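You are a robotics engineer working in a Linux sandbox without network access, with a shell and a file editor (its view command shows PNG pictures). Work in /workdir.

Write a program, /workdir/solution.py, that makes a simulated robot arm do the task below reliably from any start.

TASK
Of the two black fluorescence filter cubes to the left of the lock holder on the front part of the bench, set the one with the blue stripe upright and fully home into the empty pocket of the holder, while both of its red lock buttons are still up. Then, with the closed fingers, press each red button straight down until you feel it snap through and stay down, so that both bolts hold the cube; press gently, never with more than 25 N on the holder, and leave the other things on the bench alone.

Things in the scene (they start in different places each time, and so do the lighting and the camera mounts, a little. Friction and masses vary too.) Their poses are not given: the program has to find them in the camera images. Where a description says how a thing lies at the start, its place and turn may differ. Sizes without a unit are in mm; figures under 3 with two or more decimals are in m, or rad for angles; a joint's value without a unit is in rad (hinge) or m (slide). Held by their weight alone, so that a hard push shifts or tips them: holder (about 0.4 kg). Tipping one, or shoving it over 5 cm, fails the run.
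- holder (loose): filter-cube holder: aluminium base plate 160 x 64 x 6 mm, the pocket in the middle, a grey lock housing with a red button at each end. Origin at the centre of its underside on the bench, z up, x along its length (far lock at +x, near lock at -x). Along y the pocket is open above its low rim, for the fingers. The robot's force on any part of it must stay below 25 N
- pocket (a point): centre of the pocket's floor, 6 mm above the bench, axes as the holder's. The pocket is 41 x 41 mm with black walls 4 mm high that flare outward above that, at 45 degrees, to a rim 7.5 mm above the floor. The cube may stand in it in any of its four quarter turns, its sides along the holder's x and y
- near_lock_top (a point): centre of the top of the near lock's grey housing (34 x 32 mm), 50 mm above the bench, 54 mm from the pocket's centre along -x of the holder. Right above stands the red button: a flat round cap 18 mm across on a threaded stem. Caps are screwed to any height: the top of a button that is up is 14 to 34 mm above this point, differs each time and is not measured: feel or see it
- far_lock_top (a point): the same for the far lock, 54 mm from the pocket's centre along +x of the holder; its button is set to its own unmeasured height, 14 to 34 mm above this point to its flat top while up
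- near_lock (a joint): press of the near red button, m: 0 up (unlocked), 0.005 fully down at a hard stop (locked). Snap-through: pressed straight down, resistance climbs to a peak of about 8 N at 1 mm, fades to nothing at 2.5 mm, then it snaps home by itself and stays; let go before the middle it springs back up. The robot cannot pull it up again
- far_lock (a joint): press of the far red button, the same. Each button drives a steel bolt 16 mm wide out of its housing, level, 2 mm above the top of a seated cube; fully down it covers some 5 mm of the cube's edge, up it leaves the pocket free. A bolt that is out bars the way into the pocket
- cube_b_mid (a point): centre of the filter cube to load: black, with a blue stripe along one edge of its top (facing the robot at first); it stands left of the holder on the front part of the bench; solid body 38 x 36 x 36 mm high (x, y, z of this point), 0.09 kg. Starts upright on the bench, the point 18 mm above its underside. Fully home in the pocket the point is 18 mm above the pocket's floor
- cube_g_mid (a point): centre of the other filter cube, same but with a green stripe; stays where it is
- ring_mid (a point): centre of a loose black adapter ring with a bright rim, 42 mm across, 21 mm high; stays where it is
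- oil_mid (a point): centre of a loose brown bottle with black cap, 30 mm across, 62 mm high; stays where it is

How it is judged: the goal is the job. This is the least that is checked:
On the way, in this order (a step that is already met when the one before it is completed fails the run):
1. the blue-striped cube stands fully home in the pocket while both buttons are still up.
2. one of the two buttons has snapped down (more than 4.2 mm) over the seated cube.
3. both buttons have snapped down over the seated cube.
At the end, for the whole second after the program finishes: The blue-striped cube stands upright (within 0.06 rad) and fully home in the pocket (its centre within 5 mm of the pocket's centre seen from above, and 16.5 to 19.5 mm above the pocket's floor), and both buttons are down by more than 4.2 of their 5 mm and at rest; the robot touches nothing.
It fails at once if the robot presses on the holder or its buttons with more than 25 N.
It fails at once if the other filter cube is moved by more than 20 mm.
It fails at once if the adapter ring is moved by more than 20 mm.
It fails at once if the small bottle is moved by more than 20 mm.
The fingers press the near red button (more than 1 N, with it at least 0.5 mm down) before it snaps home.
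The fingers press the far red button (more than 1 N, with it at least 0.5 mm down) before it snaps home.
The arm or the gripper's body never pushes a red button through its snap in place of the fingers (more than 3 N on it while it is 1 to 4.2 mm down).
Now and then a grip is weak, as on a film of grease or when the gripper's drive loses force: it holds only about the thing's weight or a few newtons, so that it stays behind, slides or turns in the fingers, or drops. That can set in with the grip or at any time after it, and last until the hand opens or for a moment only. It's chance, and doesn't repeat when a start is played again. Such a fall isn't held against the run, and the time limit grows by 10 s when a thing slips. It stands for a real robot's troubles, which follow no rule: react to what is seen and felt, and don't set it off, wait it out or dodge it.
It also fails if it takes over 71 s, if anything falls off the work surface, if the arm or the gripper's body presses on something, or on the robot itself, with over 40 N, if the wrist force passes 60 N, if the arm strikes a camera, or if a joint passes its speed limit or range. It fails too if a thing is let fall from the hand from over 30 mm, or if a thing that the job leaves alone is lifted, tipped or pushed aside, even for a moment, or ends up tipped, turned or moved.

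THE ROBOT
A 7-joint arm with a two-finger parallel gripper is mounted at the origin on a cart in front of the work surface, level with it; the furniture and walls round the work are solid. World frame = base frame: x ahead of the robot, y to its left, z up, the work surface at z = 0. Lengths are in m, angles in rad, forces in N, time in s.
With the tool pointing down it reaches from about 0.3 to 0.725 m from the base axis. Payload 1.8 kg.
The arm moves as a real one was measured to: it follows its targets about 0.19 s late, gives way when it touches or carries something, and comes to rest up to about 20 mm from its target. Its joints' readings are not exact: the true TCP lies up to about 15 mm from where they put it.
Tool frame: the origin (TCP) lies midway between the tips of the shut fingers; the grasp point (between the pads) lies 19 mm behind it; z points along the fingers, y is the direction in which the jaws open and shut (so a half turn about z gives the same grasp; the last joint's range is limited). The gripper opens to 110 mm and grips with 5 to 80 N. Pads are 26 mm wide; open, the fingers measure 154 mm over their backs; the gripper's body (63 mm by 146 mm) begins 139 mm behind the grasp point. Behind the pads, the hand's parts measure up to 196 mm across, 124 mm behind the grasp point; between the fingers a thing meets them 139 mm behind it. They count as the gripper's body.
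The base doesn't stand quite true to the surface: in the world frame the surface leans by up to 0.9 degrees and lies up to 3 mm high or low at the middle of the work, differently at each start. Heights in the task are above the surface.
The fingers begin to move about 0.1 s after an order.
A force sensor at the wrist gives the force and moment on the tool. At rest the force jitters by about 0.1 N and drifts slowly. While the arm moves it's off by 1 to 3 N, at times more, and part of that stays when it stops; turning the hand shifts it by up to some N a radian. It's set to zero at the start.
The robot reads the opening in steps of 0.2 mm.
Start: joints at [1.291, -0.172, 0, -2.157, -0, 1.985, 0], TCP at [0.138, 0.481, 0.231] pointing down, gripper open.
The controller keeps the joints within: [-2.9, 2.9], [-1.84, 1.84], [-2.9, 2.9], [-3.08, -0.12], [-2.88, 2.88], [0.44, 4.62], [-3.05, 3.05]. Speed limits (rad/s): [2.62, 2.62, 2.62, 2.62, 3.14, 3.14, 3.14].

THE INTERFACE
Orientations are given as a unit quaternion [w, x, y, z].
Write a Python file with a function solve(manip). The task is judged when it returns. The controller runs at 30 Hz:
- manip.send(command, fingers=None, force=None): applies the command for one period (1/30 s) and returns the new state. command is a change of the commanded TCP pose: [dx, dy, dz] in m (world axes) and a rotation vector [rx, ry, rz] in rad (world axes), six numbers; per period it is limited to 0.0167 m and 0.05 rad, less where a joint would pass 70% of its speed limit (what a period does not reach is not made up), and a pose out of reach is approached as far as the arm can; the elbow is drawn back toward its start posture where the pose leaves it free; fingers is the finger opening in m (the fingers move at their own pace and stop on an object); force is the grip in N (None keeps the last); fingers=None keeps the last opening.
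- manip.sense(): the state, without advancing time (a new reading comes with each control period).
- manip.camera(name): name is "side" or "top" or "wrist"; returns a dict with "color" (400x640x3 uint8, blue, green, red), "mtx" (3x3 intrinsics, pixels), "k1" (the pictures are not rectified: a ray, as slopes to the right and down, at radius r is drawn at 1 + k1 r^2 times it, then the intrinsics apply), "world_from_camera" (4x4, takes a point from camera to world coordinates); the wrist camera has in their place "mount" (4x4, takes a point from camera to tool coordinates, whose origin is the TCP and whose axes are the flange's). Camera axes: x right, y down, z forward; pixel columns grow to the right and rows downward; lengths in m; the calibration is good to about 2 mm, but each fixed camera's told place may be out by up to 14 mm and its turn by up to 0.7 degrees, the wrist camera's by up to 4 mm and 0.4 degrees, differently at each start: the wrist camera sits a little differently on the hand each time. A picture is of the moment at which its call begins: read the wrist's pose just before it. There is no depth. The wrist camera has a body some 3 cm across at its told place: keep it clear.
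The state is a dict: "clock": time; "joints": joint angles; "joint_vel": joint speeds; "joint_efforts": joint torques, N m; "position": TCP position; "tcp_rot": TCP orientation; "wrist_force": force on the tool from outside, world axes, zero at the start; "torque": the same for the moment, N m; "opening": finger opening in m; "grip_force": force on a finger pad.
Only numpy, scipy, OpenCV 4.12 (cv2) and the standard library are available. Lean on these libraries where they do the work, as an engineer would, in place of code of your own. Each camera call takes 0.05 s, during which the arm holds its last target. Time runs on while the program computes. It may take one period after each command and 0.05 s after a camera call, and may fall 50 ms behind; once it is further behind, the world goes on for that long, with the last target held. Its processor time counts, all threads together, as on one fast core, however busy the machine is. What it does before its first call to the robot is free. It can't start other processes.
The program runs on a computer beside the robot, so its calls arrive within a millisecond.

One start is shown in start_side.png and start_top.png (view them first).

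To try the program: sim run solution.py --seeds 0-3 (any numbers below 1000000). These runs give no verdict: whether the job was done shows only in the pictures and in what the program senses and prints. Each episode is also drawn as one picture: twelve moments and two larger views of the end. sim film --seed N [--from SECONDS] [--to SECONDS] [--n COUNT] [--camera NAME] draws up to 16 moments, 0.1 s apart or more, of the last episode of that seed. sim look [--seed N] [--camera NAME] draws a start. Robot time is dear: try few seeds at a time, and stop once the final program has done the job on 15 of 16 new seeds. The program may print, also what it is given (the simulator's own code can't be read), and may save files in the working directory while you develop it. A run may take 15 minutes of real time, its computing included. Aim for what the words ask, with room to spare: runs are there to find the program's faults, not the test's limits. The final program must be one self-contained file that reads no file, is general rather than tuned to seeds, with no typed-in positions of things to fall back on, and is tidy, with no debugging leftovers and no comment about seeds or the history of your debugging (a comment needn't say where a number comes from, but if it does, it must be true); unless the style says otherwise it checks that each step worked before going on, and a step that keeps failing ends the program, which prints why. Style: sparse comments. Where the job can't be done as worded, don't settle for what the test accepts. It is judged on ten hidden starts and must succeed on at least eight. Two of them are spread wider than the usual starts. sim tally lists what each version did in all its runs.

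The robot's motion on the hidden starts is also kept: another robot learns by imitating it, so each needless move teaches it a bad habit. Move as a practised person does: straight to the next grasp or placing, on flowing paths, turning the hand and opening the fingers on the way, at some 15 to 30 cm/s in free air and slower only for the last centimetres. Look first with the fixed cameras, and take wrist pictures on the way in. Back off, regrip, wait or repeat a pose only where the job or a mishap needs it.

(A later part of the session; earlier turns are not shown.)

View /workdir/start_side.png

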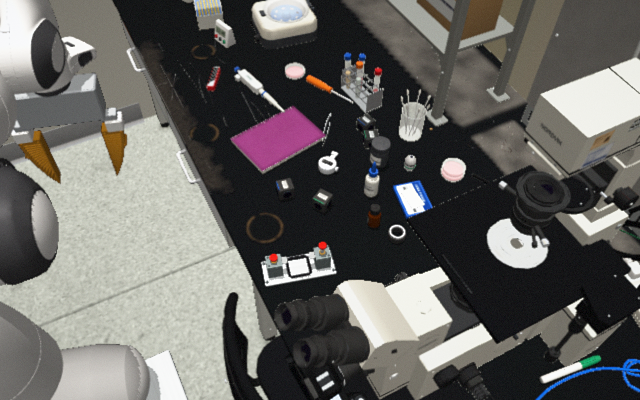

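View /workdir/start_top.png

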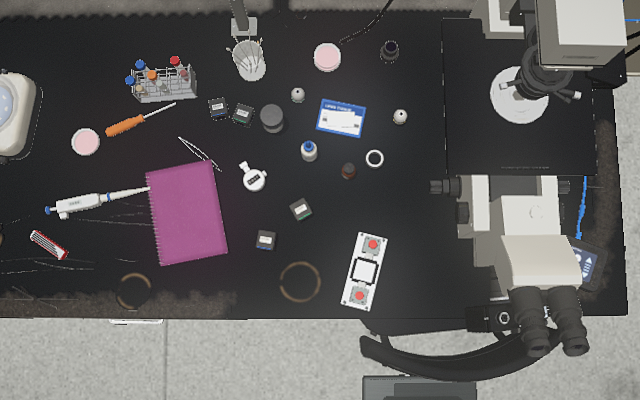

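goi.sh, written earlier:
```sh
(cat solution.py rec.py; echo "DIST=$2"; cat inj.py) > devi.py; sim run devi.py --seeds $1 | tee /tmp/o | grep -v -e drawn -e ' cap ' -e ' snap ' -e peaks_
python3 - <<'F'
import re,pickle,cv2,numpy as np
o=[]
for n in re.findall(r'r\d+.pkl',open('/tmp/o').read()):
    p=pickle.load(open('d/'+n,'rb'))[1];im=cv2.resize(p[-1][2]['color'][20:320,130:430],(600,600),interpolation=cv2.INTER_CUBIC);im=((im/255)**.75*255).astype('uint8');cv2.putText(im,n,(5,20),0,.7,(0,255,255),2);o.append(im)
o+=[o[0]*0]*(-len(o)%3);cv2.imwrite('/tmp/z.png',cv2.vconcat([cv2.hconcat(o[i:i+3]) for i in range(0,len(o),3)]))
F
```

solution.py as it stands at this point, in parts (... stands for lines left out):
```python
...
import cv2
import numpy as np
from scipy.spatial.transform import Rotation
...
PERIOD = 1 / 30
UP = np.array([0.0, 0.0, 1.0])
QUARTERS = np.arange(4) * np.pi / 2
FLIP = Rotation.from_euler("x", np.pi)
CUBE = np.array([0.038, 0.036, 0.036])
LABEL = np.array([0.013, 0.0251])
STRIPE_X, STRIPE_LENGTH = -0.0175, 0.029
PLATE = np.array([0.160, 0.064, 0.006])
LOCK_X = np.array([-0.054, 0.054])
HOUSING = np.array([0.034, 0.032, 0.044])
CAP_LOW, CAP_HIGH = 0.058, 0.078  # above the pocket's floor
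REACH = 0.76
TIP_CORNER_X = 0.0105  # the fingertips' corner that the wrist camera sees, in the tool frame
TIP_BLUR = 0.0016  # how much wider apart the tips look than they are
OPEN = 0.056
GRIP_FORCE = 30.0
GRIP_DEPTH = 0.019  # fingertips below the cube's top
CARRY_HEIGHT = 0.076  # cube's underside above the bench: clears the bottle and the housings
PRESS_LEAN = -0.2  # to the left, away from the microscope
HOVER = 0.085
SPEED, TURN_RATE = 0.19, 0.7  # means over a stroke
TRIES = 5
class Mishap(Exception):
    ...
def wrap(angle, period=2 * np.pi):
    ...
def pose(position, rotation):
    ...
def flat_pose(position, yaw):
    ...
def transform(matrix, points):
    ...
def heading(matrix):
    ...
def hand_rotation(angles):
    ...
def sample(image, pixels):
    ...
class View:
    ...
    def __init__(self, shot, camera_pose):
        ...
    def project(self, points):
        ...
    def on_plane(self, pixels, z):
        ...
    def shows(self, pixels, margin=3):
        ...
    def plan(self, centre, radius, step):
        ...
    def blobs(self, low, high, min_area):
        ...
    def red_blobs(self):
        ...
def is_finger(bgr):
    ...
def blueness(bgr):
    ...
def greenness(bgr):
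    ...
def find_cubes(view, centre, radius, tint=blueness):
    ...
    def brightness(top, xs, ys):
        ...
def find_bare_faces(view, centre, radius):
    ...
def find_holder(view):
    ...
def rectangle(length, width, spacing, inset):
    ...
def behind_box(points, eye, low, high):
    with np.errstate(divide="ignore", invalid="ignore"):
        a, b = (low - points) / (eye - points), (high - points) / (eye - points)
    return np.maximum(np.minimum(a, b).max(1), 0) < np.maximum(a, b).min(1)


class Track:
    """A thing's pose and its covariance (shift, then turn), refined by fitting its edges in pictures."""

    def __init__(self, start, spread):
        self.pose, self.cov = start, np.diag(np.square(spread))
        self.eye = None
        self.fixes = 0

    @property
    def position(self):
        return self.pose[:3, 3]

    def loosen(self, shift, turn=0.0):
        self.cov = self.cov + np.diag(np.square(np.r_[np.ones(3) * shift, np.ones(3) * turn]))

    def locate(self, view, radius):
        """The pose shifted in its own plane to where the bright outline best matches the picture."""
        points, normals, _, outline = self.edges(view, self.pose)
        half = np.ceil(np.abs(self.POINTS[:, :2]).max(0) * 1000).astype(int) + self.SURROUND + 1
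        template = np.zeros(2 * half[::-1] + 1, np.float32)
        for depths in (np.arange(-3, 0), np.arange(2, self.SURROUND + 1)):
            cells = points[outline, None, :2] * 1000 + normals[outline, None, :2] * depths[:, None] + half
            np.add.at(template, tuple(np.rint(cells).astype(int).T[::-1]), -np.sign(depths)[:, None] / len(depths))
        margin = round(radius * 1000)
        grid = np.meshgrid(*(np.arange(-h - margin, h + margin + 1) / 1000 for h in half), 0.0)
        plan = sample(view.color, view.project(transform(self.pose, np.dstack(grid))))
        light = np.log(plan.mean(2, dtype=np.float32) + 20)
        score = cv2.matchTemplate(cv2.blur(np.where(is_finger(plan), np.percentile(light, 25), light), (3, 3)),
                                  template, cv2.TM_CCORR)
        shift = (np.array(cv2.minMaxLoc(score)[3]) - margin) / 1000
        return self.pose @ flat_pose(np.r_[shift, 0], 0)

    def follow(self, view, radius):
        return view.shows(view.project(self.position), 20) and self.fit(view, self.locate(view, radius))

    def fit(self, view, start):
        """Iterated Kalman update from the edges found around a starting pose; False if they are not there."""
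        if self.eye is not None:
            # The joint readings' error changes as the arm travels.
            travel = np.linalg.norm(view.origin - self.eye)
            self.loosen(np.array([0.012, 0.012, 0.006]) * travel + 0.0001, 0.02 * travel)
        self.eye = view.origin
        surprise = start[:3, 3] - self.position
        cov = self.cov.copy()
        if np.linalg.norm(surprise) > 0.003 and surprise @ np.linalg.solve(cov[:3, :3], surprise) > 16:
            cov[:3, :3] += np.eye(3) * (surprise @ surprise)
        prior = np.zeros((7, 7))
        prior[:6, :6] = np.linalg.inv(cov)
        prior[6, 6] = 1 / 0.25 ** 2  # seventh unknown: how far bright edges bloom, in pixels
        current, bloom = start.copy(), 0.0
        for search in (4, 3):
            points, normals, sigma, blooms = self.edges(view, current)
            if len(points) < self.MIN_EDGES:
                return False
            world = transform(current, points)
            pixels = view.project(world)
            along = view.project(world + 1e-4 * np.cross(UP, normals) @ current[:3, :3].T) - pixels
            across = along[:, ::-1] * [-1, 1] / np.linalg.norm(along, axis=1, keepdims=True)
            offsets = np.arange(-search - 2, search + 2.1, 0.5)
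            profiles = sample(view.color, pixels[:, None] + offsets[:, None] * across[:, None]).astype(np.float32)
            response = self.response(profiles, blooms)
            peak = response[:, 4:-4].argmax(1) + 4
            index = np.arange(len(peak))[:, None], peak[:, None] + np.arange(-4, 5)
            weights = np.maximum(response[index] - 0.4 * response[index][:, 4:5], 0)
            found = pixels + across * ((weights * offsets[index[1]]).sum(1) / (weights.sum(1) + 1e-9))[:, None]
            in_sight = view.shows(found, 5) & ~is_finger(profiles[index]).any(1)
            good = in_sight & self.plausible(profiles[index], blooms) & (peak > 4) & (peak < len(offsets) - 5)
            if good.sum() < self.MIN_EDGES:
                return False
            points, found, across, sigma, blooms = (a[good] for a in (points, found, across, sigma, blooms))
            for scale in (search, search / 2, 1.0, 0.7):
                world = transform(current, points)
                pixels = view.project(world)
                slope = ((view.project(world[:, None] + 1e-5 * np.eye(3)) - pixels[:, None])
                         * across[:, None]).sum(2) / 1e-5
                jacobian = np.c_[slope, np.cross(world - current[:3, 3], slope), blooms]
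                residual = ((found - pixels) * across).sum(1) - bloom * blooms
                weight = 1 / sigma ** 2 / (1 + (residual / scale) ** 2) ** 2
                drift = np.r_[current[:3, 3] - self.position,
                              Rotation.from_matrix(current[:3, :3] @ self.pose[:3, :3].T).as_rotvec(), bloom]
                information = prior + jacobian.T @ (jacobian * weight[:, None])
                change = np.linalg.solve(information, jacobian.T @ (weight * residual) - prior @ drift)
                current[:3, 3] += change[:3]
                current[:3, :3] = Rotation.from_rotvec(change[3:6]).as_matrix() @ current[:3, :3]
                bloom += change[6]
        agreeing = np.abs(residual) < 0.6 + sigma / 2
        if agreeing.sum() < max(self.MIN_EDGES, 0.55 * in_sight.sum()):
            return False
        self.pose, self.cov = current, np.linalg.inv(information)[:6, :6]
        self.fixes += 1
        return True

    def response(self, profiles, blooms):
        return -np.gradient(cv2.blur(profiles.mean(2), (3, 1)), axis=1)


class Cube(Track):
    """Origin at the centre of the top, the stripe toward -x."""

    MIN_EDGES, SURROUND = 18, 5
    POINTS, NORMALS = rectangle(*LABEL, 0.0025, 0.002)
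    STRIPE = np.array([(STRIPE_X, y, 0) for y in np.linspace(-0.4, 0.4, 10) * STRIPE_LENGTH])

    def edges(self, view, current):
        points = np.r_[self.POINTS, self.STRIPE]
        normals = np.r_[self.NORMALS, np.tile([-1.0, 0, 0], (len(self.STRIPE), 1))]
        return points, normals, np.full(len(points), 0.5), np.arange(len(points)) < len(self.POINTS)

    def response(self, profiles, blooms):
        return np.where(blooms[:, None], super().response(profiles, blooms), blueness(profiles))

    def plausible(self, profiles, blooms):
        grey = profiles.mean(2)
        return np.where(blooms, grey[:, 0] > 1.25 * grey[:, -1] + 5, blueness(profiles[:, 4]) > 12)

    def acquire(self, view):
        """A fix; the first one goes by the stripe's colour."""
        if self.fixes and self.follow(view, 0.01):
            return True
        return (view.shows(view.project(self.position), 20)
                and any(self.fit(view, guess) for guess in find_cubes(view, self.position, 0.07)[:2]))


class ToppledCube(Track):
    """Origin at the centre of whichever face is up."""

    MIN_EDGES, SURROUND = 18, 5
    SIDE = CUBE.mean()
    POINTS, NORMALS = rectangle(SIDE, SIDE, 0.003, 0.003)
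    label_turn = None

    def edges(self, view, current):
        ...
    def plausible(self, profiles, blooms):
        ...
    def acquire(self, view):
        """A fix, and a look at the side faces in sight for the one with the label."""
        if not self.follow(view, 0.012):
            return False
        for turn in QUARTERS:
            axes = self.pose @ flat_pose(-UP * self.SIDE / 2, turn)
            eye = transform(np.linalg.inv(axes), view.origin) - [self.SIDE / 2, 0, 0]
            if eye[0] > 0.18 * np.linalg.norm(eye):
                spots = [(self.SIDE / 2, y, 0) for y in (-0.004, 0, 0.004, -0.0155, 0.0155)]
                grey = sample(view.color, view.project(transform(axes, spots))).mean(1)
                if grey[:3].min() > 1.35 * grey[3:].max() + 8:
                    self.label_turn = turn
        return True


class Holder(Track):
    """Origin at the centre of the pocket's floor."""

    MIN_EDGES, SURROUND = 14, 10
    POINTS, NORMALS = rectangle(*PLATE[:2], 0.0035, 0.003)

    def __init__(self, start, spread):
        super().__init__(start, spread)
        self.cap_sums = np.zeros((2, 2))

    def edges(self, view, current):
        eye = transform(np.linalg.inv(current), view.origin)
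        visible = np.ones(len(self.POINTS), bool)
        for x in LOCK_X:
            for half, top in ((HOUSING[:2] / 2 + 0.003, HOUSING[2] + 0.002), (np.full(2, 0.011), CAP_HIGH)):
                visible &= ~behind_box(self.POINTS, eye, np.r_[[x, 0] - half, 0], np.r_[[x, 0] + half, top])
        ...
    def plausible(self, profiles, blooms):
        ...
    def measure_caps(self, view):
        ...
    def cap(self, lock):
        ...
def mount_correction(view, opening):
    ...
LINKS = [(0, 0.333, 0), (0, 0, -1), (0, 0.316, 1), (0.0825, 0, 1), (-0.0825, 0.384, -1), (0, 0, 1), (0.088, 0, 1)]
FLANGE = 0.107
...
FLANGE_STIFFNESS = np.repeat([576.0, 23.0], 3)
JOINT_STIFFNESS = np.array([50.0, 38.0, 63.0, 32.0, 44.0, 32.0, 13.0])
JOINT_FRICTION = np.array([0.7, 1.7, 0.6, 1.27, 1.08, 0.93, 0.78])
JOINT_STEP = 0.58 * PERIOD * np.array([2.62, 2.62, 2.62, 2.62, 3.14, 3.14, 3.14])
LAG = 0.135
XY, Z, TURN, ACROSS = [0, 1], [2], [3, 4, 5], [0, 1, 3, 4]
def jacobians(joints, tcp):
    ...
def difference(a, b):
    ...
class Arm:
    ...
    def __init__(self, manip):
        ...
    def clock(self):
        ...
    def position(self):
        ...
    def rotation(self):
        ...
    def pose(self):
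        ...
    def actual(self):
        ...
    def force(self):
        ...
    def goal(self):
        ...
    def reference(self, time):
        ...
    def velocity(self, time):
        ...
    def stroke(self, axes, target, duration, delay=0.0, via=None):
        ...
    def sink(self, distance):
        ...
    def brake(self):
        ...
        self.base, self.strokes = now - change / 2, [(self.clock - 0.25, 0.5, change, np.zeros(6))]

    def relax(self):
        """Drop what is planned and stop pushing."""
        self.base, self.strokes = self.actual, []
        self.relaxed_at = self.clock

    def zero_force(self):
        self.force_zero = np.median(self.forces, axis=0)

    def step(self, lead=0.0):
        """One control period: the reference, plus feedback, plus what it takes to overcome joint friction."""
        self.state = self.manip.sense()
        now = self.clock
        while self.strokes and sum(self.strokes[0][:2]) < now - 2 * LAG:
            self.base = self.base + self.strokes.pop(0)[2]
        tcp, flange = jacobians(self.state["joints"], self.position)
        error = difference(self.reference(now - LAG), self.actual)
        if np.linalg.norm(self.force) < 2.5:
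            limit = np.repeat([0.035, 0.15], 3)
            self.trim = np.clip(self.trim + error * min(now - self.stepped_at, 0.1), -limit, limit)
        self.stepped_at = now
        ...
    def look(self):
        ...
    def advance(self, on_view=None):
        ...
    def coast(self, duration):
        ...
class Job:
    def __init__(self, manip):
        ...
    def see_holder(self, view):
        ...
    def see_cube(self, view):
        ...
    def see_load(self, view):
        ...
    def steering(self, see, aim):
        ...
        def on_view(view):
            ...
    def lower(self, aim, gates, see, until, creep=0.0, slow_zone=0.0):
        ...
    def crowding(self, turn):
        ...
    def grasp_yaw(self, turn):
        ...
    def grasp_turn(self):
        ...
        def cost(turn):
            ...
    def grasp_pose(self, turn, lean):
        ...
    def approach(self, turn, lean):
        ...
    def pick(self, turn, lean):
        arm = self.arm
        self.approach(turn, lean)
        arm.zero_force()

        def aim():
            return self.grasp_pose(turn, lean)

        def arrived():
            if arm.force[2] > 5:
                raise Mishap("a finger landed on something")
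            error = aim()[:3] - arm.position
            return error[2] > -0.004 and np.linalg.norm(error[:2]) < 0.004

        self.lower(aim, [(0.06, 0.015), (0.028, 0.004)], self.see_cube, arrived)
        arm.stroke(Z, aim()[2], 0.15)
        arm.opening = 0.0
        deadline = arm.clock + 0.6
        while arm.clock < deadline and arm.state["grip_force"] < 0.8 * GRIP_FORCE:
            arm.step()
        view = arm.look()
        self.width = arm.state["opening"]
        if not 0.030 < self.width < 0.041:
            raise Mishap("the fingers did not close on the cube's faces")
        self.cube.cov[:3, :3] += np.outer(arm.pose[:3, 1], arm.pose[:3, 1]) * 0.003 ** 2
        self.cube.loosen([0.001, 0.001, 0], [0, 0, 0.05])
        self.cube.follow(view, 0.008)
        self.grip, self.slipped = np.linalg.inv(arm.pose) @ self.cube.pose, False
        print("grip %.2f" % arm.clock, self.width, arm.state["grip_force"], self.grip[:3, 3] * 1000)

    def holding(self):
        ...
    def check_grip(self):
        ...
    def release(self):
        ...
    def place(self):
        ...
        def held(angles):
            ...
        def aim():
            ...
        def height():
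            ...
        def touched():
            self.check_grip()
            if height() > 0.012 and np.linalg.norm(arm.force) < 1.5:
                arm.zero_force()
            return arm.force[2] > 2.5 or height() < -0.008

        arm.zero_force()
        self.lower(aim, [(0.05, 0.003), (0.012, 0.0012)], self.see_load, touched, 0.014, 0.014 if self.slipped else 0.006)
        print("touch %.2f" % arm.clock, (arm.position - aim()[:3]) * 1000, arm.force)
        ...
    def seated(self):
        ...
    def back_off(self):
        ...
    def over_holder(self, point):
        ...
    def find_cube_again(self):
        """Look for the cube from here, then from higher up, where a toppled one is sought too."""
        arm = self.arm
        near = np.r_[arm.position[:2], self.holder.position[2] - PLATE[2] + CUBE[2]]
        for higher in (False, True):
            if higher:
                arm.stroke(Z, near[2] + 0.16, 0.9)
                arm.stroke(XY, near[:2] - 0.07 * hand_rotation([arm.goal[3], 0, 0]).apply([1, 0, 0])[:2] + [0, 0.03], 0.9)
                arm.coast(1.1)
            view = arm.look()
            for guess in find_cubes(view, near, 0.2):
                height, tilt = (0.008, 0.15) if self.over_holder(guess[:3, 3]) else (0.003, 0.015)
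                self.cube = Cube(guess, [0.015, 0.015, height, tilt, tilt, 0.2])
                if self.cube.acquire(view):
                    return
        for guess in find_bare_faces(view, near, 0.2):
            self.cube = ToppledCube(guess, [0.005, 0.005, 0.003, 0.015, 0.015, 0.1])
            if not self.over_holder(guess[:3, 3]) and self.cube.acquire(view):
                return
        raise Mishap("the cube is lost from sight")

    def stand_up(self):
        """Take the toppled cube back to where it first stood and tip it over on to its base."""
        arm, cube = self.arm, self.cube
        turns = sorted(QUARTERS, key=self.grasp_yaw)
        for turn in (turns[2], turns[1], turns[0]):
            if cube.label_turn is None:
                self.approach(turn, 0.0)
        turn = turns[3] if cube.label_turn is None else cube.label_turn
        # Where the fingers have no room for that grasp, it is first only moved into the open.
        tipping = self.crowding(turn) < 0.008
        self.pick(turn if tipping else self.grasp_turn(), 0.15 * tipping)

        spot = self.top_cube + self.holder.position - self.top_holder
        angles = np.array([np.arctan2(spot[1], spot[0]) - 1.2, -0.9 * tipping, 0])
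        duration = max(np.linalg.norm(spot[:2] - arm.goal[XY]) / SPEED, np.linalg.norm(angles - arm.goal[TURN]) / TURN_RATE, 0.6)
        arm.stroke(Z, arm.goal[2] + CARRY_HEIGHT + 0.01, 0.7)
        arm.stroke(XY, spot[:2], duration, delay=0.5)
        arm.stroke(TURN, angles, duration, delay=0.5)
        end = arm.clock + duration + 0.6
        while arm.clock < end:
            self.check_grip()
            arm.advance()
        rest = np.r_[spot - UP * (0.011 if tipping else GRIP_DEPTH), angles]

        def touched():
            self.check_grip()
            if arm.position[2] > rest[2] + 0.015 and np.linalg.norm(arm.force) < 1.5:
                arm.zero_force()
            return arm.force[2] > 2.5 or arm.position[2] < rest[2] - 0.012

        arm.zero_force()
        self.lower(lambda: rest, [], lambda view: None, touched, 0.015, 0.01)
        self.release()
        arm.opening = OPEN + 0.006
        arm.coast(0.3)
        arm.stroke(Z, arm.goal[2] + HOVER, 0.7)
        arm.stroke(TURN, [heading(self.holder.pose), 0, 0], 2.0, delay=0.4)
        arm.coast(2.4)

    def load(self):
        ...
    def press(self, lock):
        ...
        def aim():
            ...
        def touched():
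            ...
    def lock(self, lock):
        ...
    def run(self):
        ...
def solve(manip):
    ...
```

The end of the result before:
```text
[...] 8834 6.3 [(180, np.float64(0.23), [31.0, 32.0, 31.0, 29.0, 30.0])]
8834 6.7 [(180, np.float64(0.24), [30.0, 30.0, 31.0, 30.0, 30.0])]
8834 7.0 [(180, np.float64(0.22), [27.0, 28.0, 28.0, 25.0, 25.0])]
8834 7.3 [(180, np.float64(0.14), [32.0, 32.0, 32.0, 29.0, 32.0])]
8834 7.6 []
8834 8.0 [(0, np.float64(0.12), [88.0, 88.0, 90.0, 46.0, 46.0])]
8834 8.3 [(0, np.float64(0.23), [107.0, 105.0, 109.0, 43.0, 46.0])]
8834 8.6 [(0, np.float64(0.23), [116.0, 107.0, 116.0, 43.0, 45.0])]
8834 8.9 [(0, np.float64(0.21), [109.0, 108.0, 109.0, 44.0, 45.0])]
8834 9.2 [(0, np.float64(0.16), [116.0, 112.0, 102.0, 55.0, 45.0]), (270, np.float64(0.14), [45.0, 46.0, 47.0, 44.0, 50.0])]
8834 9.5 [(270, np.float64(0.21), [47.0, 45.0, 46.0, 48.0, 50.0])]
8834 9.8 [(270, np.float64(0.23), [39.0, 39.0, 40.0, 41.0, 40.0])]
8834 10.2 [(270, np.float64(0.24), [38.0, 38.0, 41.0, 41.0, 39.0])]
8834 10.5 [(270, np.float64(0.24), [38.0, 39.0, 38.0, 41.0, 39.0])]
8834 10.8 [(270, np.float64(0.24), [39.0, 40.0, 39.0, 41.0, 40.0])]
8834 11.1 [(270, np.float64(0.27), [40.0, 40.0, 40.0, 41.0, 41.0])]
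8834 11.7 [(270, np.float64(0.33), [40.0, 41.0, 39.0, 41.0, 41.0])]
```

```bash
cd /workdir; python3 - <<'E'
exec(open('ed.py').read())
import re
rp('''    def zero_force(self):
        self.force_zero = np.median(self.forces, axis=0)
''','''    def zero_force(self):
        self.force_zero = np.median(self.forces, axis=0)

    def meets(self, expected):
        """Whether the sinking hand touches something. Until a touch is expected, the sensor's drift is zeroed."""
        if expected:
            return self.force[2] > 2.5
        self.zero_force()
        return self.force[2] > 6 or self.position[2] - self.reference(self.clock - LAG)[2] > 0.009
''')
rp("        self.approach(turn, lean)\n        arm.zero_force()\n","        self.approach(turn, lean)\n")
rp("            if arm.force[2] > 5:\n","            if arm.meets(expected=False):\n")
rp("""            if height() > 0.012 and np.linalg.norm(arm.force) < 1.5:
                arm.zero_force()
            return arm.force[2] > 2.5 or height() < -0.008

        arm.zero_force()
        self.lower(aim, [(0.05, 0.003), (0.012, 0.0012)], self.see_load, touched, 0.014, 0.014 if self.slipped else 0.006)
""","""            return arm.meets(expected=height() < 0.011) or height() < -0.008

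        slow_zone = 0.014 if self.slipped else 0.006
        self.lower(aim, [(0.05, 0.003), (0.012, 0.0012)], self.see_load, touched, 0.014, slow_zone)
        if height() > 0.016:
            raise Mishap("the cube caught on a lock")
""")
rp("""            if arm.position[2] > rest[2] + 0.015 and np.linalg.norm(arm.force) < 1.5:
                arm.zero_force()
            return arm.force[2] > 2.5 or arm.position[2] < rest[2] - 0.012

        arm.zero_force()
        self.lower(lambda: rest, [], lambda view: None, touched, 0.015, 0.01)
""","""            return arm.meets(expected=arm.position[2] < rest[2] + 0.008) or arm.position[2] < rest[2] - 0.012

        self.lower(lambda: rest, [(0.04, 0.005)], lambda view: None, touched, 0.02, 0.012)
        if arm.position[2] > rest[2] + 0.02:
            raise Mishap("something is in the way of setting the cube down")
""")
rp("""        duration = max(np.linalg.norm(spot[:2] - arm.goal[XY]) / SPEED, np.linalg.norm(angles - arm.goal[TURN]) / TURN_RATE, 0.6)
""","""        duration = max(np.linalg.norm(spot[:2] - arm.goal[XY]) / SPEED,
                       np.abs(angles - arm.goal[TURN]).sum() / TURN_RATE, 0.6)
""")
between("        turns = sorted(QUARTERS, key=self.grasp_yaw)","        # Where the fingers have no room",'''        while cube.label_turn is None:
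            turn = min(cube.unseen or QUARTERS, key=lambda t: abs(self.grasp_yaw(t) - arm.goal[3]))
            if len(cube.unseen) > 1:
                self.approach(turn, 0.0)
                cube.unseen.discard(turn)
            else:
                cube.label_turn = turn
        turn = cube.label_turn
''')
rp("    label_turn = None\n","""
    def __init__(self, start, spread):
        super().__init__(start, spread)
        self.label_turn, self.unseen = None, set(QUARTERS)
""")
rp("if eye[0] > 0.18 * np.linalg.norm(eye):\n","if eye[0] > 0.14 * np.linalg.norm(eye):\n                self.unseen.discard(turn)\n")
rp("grey[:3].min() > 1.35 * grey[3:].max() + 8","grey[:3].mean() > 1.4 * grey[3:].mean() + 8")
rp("            if not self.over_holder(guess[:3, 3]) and self.cube.acquire(view):","""            in_the_open = guess[1, 3] > self.holder.position[1] - 0.03 and not self.over_holder(guess[:3, 3])
            if in_the_open and self.cube.acquire(view):""")
rp("""                arm.stroke(XY, near[:2] - 0.07 * hand_rotation([arm.goal[3], 0, 0]).apply([1, 0, 0])[:2] + [0, 0.03], 0.9)
""","""                ahead = np.array([np.cos(arm.goal[3]), np.sin(arm.goal[3])])
                arm.stroke(XY, near[:2] - 0.07 * ahead + [0, 0.03], 0.9)
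""")
between("        arm.zero_force()\n\n        def touched():\n            if arm.position[2] < self.holder","    def lock(",'''
        def check_depth():
            if arm.position[2] < self.holder.position[2] + CAP_LOW - 0.013:
                raise Mishap("the fingers missed the button")

        def touched():
            check_depth()
            return arm.meets(expected=arm.position[2] < aim()[2] + 0.008)

        self.lower(aim, [(0.008, 0.0025)], self.see_holder, touched, 0.02, 0.004)
        # The snap: the force builds up, then the button runs away under the fingers.
        loaded_at, deadline = None, arm.clock + 3.5
        while loaded_at is None or loaded_at[2] - arm.position[2] < 0.0033:
            check_depth()
            if arm.force[2] > 15 or arm.clock > deadline:
                raise Mishap("the button does not give way")
            if loaded_at is None and arm.force[2] > 4.5:
                loaded_at = arm.position.copy()
            arm.sink(0.007 * PERIOD)
            arm.step()
        arm.relax()
        if np.linalg.norm((arm.position - loaded_at)[:2]) > 0.005:
            raise Mishap("the fingers slid off the button")

''')
s=re.sub(r'\n *print\("(moved|grip|touch|seat|seated|cap|snap)[ "].*','',s)
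save()
E
grep -n 'print(' solution.py; awk 'length>120{print FILENAME": "FNR}' solution.py; python3 -m pyflakes solution.py 2>&1 | head -3; sh goi.sh 112,116,120,121 "[.1,.14]"
```

```bash
cd /workdir; sed -n '/the job$/,$p' solution.py
```

```text
944:                print(f"At {self.arm.clock:.1f} s: {mishap}.")
1006:                print(f"At {self.arm.clock:.1f} s: {mishap}.")
1016:        print("The cube is seated and both buttons have snapped down.")
1023:        print(f"Stopped: {mishap}.")
solution.py: 128
seed 112: ran (21.87 s)
  peaks (forces smoothed over 0.04 s; joint_speed as a share of its limit): {'wrist_N': 12.49, 'joint_speed': 0.36}
  printed:
    mount [-3.4 -0.9  1.2] lean -0.15 cube [539.  403.5  36. ] holder [553.6 171.4   6.1]
    DROP 0.14 at 4.58
    At 5.0 s: the cube slipped out of the fingers.
    At 7.3 s: a finger landed on something.
    The cube is seated and both buttons have snapped down.
    /workdir/d/r48607.pkl
seed 116: ran (37.12 s, 0.27 s of it while the program computed)
  peaks (forces smoothed over 0.04 s; joint_speed as a share of its limit): {'wrist_N': 12.85, 'joint_speed': 0.71}
  printed:
    mount [-5.5  3.2 -0.9] lean -0.03 cube [500.4 317.5  36. ] holder [519.  133.3   6. ]
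    DROP 0.1 at 4.52
    At 5.0 s: the cube slipped out of the fingers.
    The cube is seated and both buttons have snapped down.
    /workdir/d/r4274.pkl
seed 120: ran (57.91 s, 1.31 s of it while the program computed)
  peaks (forces smoothed over 0.04 s; joint_speed as a share of its limit): {'wrist_N': 12.83, 'joint_speed': 0.61}
  printed:
    mount [-3.3  3.2 -0.3] lean -0.12 cube [456.2 418.6  36. ] holder [545.4  94.    6. ]
    DROP 0.14 at 4.48
    At 4.9 s: the cube slipped out of the fingers.
    The cube is seated and both buttons have snapped down.
    /workdir/d/r9469.pkl
seed 121: ran (57.73 s, 1.37 s of it while the program computed)
  peaks (forces smoothed over 0.04 s; joint_speed as a share of its limit): {'wrist_N': 9.62, 'joint_speed': 0.62}
  printed:
    mount [-4.8 -0.9  0.9] lean -0.00 cube [446.7 277.1  36. ] holder [507.9 140.1   6. ]
    DROP 0.1 at 4.25
    At 4.6 s: the cube slipped out of the fingers.
    The cube is seated and both buttons have snapped down.
    /workdir/d/r33664.pkl
4 run
```

```text
# ---------------------------------------------------------------- the job

class Job:
    def __init__(self, manip):
        self.arm = Arm(manip)
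        shot = manip.camera("top")
        top = View(shot, np.array(shot["world_from_camera"]))
        start = find_holder(top)
        if start is None:
            raise Mishap("the holder is not to be seen")
        holder = Holder(start, [0.005, 0.005, 0.001, 0.002, 0.002, 0.05])
        holder.follow(top, 0.005)
        self.holder = Holder(holder.pose.copy(), [0.02, 0.02, 0.01, 0.012, 0.012, 0.02])

        centre = np.r_[holder.position[:2] + [0, 0.18], CUBE[2]]
        blue, green = (find_cubes(top, centre, 0.32, tint) for tint in (blueness, greenness))
        if not blue:
            raise Mishap("no blue-striped cube is to be seen on the front of the bench")
        self.cube = Cube(blue[0].copy(), [0.02, 0.02, 0.008, 0.012, 0.012, 0.2])
        self.top_cube, self.top_holder = blue[0][:3, 3], holder.position
        bottles = top.on_plane(top.blobs((2, 130, 35), (14, 255, 170), 8)[0], 0.04)
        self.neighbours = [(c[:2, 3], 0.025, CUBE[2]) for c in green[:1]] + [(b[:2], 0.018, 0.062) for b in bottles]

        # The further out the pocket, the more the hand leans back from the microscope's overhanging stage.
        self.lean = -np.interp(holder.position[0], [0.51, 0.62], [0, 0.38])
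        self.grip = self.width = None
        self.slipped = False

        shot = manip.camera("wrist")
        self.arm.mount_shift = mount_correction(View(shot, np.array(shot["mount"])), self.arm.state["opening"])
        self.arm.state = manip.sense()

    def see_holder(self, view):
        sight = view.origin - self.holder.position
        if np.linalg.norm(sight[:2]) < 0.9 * sight[2] and self.holder.follow(view, 0.014):
            self.holder.measure_caps(view)

    def see_cube(self, view):
        if self.cube.acquire(view) and not self.holder.fixes:
            # The top camera is off by nearly the same for both things.
            self.holder.pose[:3, 3] = self.top_holder + self.cube.position - self.top_cube
            self.holder.cov[:3, :3] = self.cube.cov[:3, :3] + np.eye(3) * 0.004 ** 2
        if self.cube.fixes > 1:
            self.see_holder(view)

    def see_load(self, view):
        """Follow the holder, and the cube's place between the fingers."""
        self.see_holder(view)
        hand = self.arm.pose
        expected = hand @ self.grip
        held = Cube(expected.copy(), [0.002, 0.002, 0.0001, 0.001, 0.001, 0.02])
        seen = held.fit(view, expected)
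        if not seen or np.linalg.norm(held.position - expected[:3, 3]) > 0.001:
            held = Cube(expected.copy(), [0.003, 0.003, 0.008, 0.02, 0.02, 0.05])
            held.cov[3:, 3:] += np.outer(hand[:3, 1], hand[:3, 1]) * 0.2 ** 2
            seen = held.follow(view, 0.015)
            self.slipped = True
        if seen:
            self.grip = np.linalg.inv(hand) @ held.pose

    def steering(self, see, aim):
        """A picture handler that blends the newly seen goal into the motion under way."""
        def on_view(view):
            see(view)
            target = aim()
            change = target - self.arm.goal
            duration = 0.25 + np.linalg.norm(change[XY]) / 0.08 + np.abs(change[TURN]).max() / 0.6
            self.arm.stroke(ACROSS, target[ACROSS], duration)
        return on_view

    def lower(self, aim, gates, see, until, creep=0.0, slow_zone=0.0):
        """Go down toward aim(), passing each gate (height above it, sideways tolerance) only when lined up."""
        arm, started, waited, speed = self.arm, self.arm.clock, 0.0, 0.0
        on_view = self.steering(see, aim)
        while not until():
            target, before = aim(), arm.clock
            if before - started > 7:
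                raise Mishap("the hand did not get down to its goal")
            height = arm.goal[2] - target[2]
            off = np.linalg.norm(target[XY] - arm.position[:2]) - 0.001 * waited
            floor = max((h for h, tolerance in gates if off > tolerance and height > h - 0.001), default=None)
            room = max(height - (slow_zone if floor is None else floor), 0)
            wanted = max(min(np.sqrt(0.5 * room), 10 * room, 0.15), creep * (floor is None))
            waited += PERIOD * (wanted < 0.01)
            if arm.position[2] - target[2] > 0.01:
                arm.advance(on_view)
            else:
                arm.step()
            elapsed = arm.clock - before
            speed = min(wanted, speed + 0.6 * elapsed)
            arm.sink(speed * elapsed)

    def crowding(self, turn):
        """How far the fingers would fall short of a safe gap to the cube's neighbours."""
        shift = (self.holder.position - self.top_holder)[:2]
        things = [(place + shift, radius, height) for place, radius, height in self.neighbours]
        things += [(transform(self.holder.pose, (x, 0, 0))[:2], 0.022, 0.05) for x in LOCK_X]
        axes, total = flat_pose(np.zeros(3), heading(self.cube.pose) + turn)[:2, :2], 0.0
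        for place, radius, height in things:
            local = np.abs((place - self.cube.position[:2]) @ axes)
            finger = [0.014, OPEN / 2 + 0.25 * (height - 0.005)]
            total += max(0.014 + radius - np.linalg.norm(np.maximum(local - finger, 0)), 0)
        return total

    def grasp_yaw(self, turn):
        """The hand's heading for a quarter turn of the cube, within the last joint's range."""
        bearing = np.arctan2(self.cube.position[1], self.cube.position[0])
        return bearing + wrap(heading(self.cube.pose) + turn - bearing)

    def grasp_turn(self):
        """Of the cube's quarter turns, the one with room for the fingers and the least turning."""
        def cost(turn):
            yaw = self.grasp_yaw(turn)
            turning = 0.45 * abs(yaw - self.arm.goal[3]) + abs(yaw - heading(self.holder.pose))
            return turning + 300 * self.crowding(turn) + 20 * (abs(yaw - 0.35) > 1.9)

        return min(QUARTERS, key=cost)

    def grasp_pose(self, turn, lean):
        angles = [self.grasp_yaw(turn), lean, 0]
        # The middle of the gripped part of the pads goes over the cube's centre.
        return np.r_[self.cube.position + GRIP_DEPTH / 2 * (hand_rotation(angles).apply(UP) - UP), angles]

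    def approach(self, turn, lean):
        """Move in over the cube, taking wrist pictures on the way."""
        arm, target = self.arm, self.grasp_pose(turn, lean)
        on_view = self.steering(self.see_cube, lambda: self.grasp_pose(turn, lean))
        duration = max(np.linalg.norm(target[:3] + HOVER * UP - arm.goal[:3]) / SPEED,
                       np.abs(target[TURN] - arm.goal[TURN]).max() / TURN_RATE, 0.5)
        arm.opening = OPEN
        arm.stroke(XY, target[XY], duration)
        arm.stroke(Z, target[2] + HOVER, duration)
        arm.stroke(TURN, target[TURN], duration * 0.9)
        end = arm.clock + duration
        while arm.clock < end - min(0.15 * duration, 0.35) or self.cube.fixes < 2:
            if arm.clock > end + 1:
                raise Mishap("the wrist camera does not find the cube")
            arm.advance(on_view if np.linalg.norm(target[XY] - arm.position[:2]) < 0.33 else None)

    def pick(self, turn, lean):
        arm = self.arm
        self.approach(turn, lean)

        def aim():
            return self.grasp_pose(turn, lean)

        def arrived():
            if arm.meets(expected=False):
                raise Mishap("a finger landed on something")
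            error = aim()[:3] - arm.position
            return error[2] > -0.004 and np.linalg.norm(error[:2]) < 0.004

        self.lower(aim, [(0.06, 0.015), (0.028, 0.004)], self.see_cube, arrived)
        arm.stroke(Z, aim()[2], 0.15)
        arm.opening = 0.0
        deadline = arm.clock + 0.6
        while arm.clock < deadline and arm.state["grip_force"] < 0.8 * GRIP_FORCE:
            arm.step()
        view = arm.look()
        self.width = arm.state["opening"]
        if not 0.030 < self.width < 0.041:
            raise Mishap("the fingers did not close on the cube's faces")
        self.cube.cov[:3, :3] += np.outer(arm.pose[:3, 1], arm.pose[:3, 1]) * 0.003 ** 2
        self.cube.loosen([0.001, 0.001, 0], [0, 0, 0.05])
        self.cube.follow(view, 0.008)
        self.grip, self.slipped = np.linalg.inv(arm.pose) @ self.cube.pose, False

    def holding(self):
        return self.grip is not None and self.arm.state["opening"] > self.width - 0.006

    def check_grip(self):
        if not self.holding():
            raise Mishap("the cube slipped out of the fingers")

    def release(self):
        arm = self.arm
        self.grip = None
        arm.relax()
        arm.opening = OPEN - 0.004
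        deadline = arm.clock + 0.6
        while arm.state["opening"] < self.width + 0.008 and arm.clock < deadline:
            arm.step()

    def place(self):
        arm = self.arm

        def held(angles):
            return pose(np.zeros(3), hand_rotation(angles)) @ self.grip

        def aim():
            yaw = heading(self.holder.pose)
            upright = flat_pose(np.zeros(3), yaw)[:3, :3].T @ held([yaw, self.lean, 0])[:3, 2]
            tilt = np.arctan2(upright[0], upright[2])
            pitch = self.lean - np.clip(tilt, -0.4, 0.4) * (abs(tilt) > 0.05)
            angles = [yaw - wrap(heading(held([yaw, pitch, 0])) - yaw, np.pi / 2), pitch, 0]
            return np.r_[self.holder.position - transform(held(angles), -CUBE[2] * UP), angles]

        target, on_view = aim(), self.steering(self.see_load, aim)
        local = transform(np.linalg.inv(self.holder.pose), self.cube.position)
        distance = np.linalg.norm(target[XY] - arm.goal[XY])
        duration = max(distance / SPEED + 0.2, 3.3 * distance ** 0.5, abs(target[3] - arm.goal[3]) / TURN_RATE, 0.3)
        # Come in from the holder's open side rather than over a button.
        via = target[XY] + self.holder.pose[:2, 1] * np.clip(local[1], -0.1, 0.1)
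        in_pocket = distance < 0.006 and np.abs(target[TURN] - arm.goal[TURN]).max() < 0.15
        arm.stroke(Z, target[2] + (0.016 if in_pocket else CARRY_HEIGHT - PLATE[2]), 0.7)
        arm.stroke(XY, target[XY], duration, delay=0.4, via=via)
        arm.stroke(TURN, target[TURN], duration * 0.85, delay=0.4)
        end = arm.clock + 0.4 + duration
        while arm.clock < end - 0.1:
            self.check_grip()
            arm.advance(on_view)

        def height():
            return arm.position[2] - aim()[2]

        def touched():
            self.check_grip()
            return arm.meets(expected=height() < 0.011) or height() < -0.008

        slow_zone = 0.014 if self.slipped else 0.006
        self.lower(aim, [(0.05, 0.003), (0.012, 0.0012)], self.see_load, touched, 0.014, slow_zone)
        if height() > 0.016:
            raise Mishap("the cube caught on a lock")
        deadline = arm.clock + 1.5
        while arm.clock < deadline and height() > -0.008 and (arm.force[2] < 4.5 or height() > 0.0025):
            # On the pocket's flare, give way to the side it pushes to.
            arm.stroke(XY, arm.goal[XY] + np.clip(arm.force[:2], -3, 3) * 0.001 * PERIOD, 0.13)
            arm.sink(0.007 * PERIOD * (arm.force[2] < 5.5) * (arm.position[2] - arm.goal[2] < 0.006))
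            arm.step()
            self.check_grip()
        if height() > (0.012 if self.slipped else 0.005):
            self.slipped = True
            raise Mishap("the cube stopped short of the pocket's floor")
        self.cube = Cube(arm.pose @ self.grip, [0.004, 0.004, 0.002, 0.05, 0.05, 0.1])
        self.release()
        arm.stroke(Z, self.holder.cap(0)[2] + 0.014, 0.65)
        arm.coast(0.1)
        if not self.seated():
            raise Mishap("the cube is not fully home")

    def seated(self):
        view = self.arm.look()
        self.see_holder(view)
        if not self.cube.follow(view, 0.01):
            return False
        local = np.linalg.inv(self.holder.pose) @ self.cube.pose
        return (np.abs(local[:2, 3]).max() < 0.004 and local[2, 3] < CUBE[2] + 0.004
                and abs(wrap(heading(local), np.pi / 2)) < 0.13 and local[2, 2] > np.cos(0.08))

    def back_off(self):
        arm = self.arm
        if np.linalg.norm(arm.force) > 4:
            arm.relax()
        else:
            arm.brake()
        clear = max(self.holder.position[2] + CAP_HIGH + 0.02, arm.goal[2] + 0.01)
        duration = 0.35 + (clear - arm.goal[2]) / 0.16
        arm.stroke(Z, clear, duration)
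        arm.coast(duration)
        self.holder.loosen([0.002, 0.002, 0], [0, 0, 0.02])

    def over_holder(self, point):
        return (np.abs(transform(np.linalg.inv(self.holder.pose), point)[:2]) < PLATE[:2] / 2 + 0.012).all()

    def find_cube_again(self):
        """Look for the cube from here, then from higher up, where a toppled one is sought too."""
        arm = self.arm
        near = np.r_[arm.position[:2], self.holder.position[2] - PLATE[2] + CUBE[2]]
        for higher in (False, True):
            if higher:
                arm.stroke(Z, near[2] + 0.16, 0.9)
                ahead = np.array([np.cos(arm.goal[3]), np.sin(arm.goal[3])])
                arm.stroke(XY, near[:2] - 0.07 * ahead + [0, 0.03], 0.9)
                arm.coast(1.1)
            view = arm.look()
            for guess in find_cubes(view, near, 0.2):
                height, tilt = (0.008, 0.15) if self.over_holder(guess[:3, 3]) else (0.003, 0.015)
                self.cube = Cube(guess, [0.015, 0.015, height, tilt, tilt, 0.2])
                if self.cube.acquire(view):
                    return
        for guess in find_bare_faces(view, near, 0.2):
            self.cube = ToppledCube(guess, [0.005, 0.005, 0.003, 0.015, 0.015, 0.1])
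            in_the_open = guess[1, 3] > self.holder.position[1] - 0.03 and not self.over_holder(guess[:3, 3])
            if in_the_open and self.cube.acquire(view):
                return
        raise Mishap("the cube is lost from sight")

    def stand_up(self):
        """Take the toppled cube back to where it first stood and tip it over on to its base."""
        arm, cube = self.arm, self.cube
        while cube.label_turn is None:
            turn = min(cube.unseen or QUARTERS, key=lambda t: abs(self.grasp_yaw(t) - arm.goal[3]))
            if len(cube.unseen) > 1:
                self.approach(turn, 0.0)
                cube.unseen.discard(turn)
            else:
                cube.label_turn = turn
        turn = cube.label_turn
        # Where the fingers have no room for that grasp, it is first only moved into the open.
        tipping = self.crowding(turn) < 0.008
        self.pick(turn if tipping else self.grasp_turn(), 0.15 * tipping)

        spot = self.top_cube + self.holder.position - self.top_holder
        angles = np.array([np.arctan2(spot[1], spot[0]) - 1.2, -0.9 * tipping, 0])
        duration = max(np.linalg.norm(spot[:2] - arm.goal[XY]) / SPEED,
                       np.abs(angles - arm.goal[TURN]).sum() / TURN_RATE, 0.6)
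        arm.stroke(Z, arm.goal[2] + CARRY_HEIGHT + 0.01, 0.7)
        arm.stroke(XY, spot[:2], duration, delay=0.5)
        arm.stroke(TURN, angles, duration, delay=0.5)
        end = arm.clock + duration + 0.6
        while arm.clock < end:
            self.check_grip()
            arm.advance()
        rest = np.r_[spot - UP * (0.011 if tipping else GRIP_DEPTH), angles]

        def touched():
            self.check_grip()
            return arm.meets(expected=arm.position[2] < rest[2] + 0.008) or arm.position[2] < rest[2] - 0.012

        self.lower(lambda: rest, [(0.04, 0.005)], lambda view: None, touched, 0.02, 0.012)
        if arm.position[2] > rest[2] + 0.02:
            raise Mishap("something is in the way of setting the cube down")
        self.release()
        arm.opening = OPEN + 0.006
        arm.coast(0.3)
        arm.stroke(Z, arm.goal[2] + HOVER, 0.7)
        arm.stroke(TURN, [heading(self.holder.pose), 0, 0], 2.0, delay=0.4)
        arm.coast(2.4)

    def load(self):
        for _ in range(TRIES):
            try:
                if isinstance(self.cube, ToppledCube):
                    self.stand_up()
                else:
                    if self.grip is None:
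                        self.pick(self.grasp_turn(), self.lean)
                    self.place()
                    return
            except Mishap as mishap:
                print(f"At {self.arm.clock:.1f} s: {mishap}.")
                if not self.holding():
                    self.grip, self.arm.opening = None, OPEN
                elif isinstance(self.cube, ToppledCube):
                    raise
                self.back_off()
            if self.grip is None:
                self.find_cube_again()
                self.arm.step()
            else:
                self.cube.pose = self.arm.pose @ self.grip
        raise Mishap("the cube could not be seated")

    def press(self, lock):
        arm = self.arm

        def aim():
            return np.r_[self.holder.cap(lock), arm.goal[3], 0, PRESS_LEAN]

        target, on_view = aim(), self.steering(self.see_holder, aim)
        clear = max(target[2] + 0.014, arm.position[2] + 0.014)
        to_rise = clear - arm.reference(arm.clock)[2]
        delay = to_rise / 0.15
        duration = 0.45 + np.linalg.norm(target[XY] - arm.goal[XY]) / 0.25
        arm.stroke(Z, clear, 0.3 + delay)
        arm.stroke(XY, target[XY], duration, delay=delay)
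        arm.stroke(TURN, target[TURN], duration + delay / 3, delay=delay * 2 / 3)
        end = arm.clock + delay + duration
        while arm.clock < end - 0.1:
            if arm.position[2] > self.holder.position[2] + HOUSING[2] + 0.006:
                arm.opening = 0.0
            arm.advance(on_view)

        def check_depth():
            if arm.position[2] < self.holder.position[2] + CAP_LOW - 0.013:
                raise Mishap("the fingers missed the button")

        def touched():
            check_depth()
            return arm.meets(expected=arm.position[2] < aim()[2] + 0.008)

        self.lower(aim, [(0.008, 0.0025)], self.see_holder, touched, 0.02, 0.004)
        # The snap: the force builds up, then the button runs away under the fingers.
        loaded_at, deadline = None, arm.clock + 3.5
        while loaded_at is None or loaded_at[2] - arm.position[2] < 0.0033:
            check_depth()
            if arm.force[2] > 15 or arm.clock > deadline:
                raise Mishap("the button does not give way")
            if loaded_at is None and arm.force[2] > 4.5:
                loaded_at = arm.position.copy()
            arm.sink(0.007 * PERIOD)
            arm.step()
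        arm.relax()
        if np.linalg.norm((arm.position - loaded_at)[:2]) > 0.005:
            raise Mishap("the fingers slid off the button")

    def lock(self, lock):
        for _ in range(TRIES):
            try:
                self.press(lock)
                return
            except Mishap as mishap:
                print(f"At {self.arm.clock:.1f} s: {mishap}.")
            self.back_off()
        raise Mishap("a button could not be pressed home")

    def run(self):
        self.load()
        self.lock(0)
        self.lock(1)
        self.arm.stroke(Z, self.arm.position[2] + 0.04, 0.5)
        self.arm.coast(0.7)
        print("The cube is seated and both buttons have snapped down.")


def solve(manip):
    try:
        Job(manip).run()
    except Mishap as mishap:
        print(f"Stopped: {mishap}.")
```

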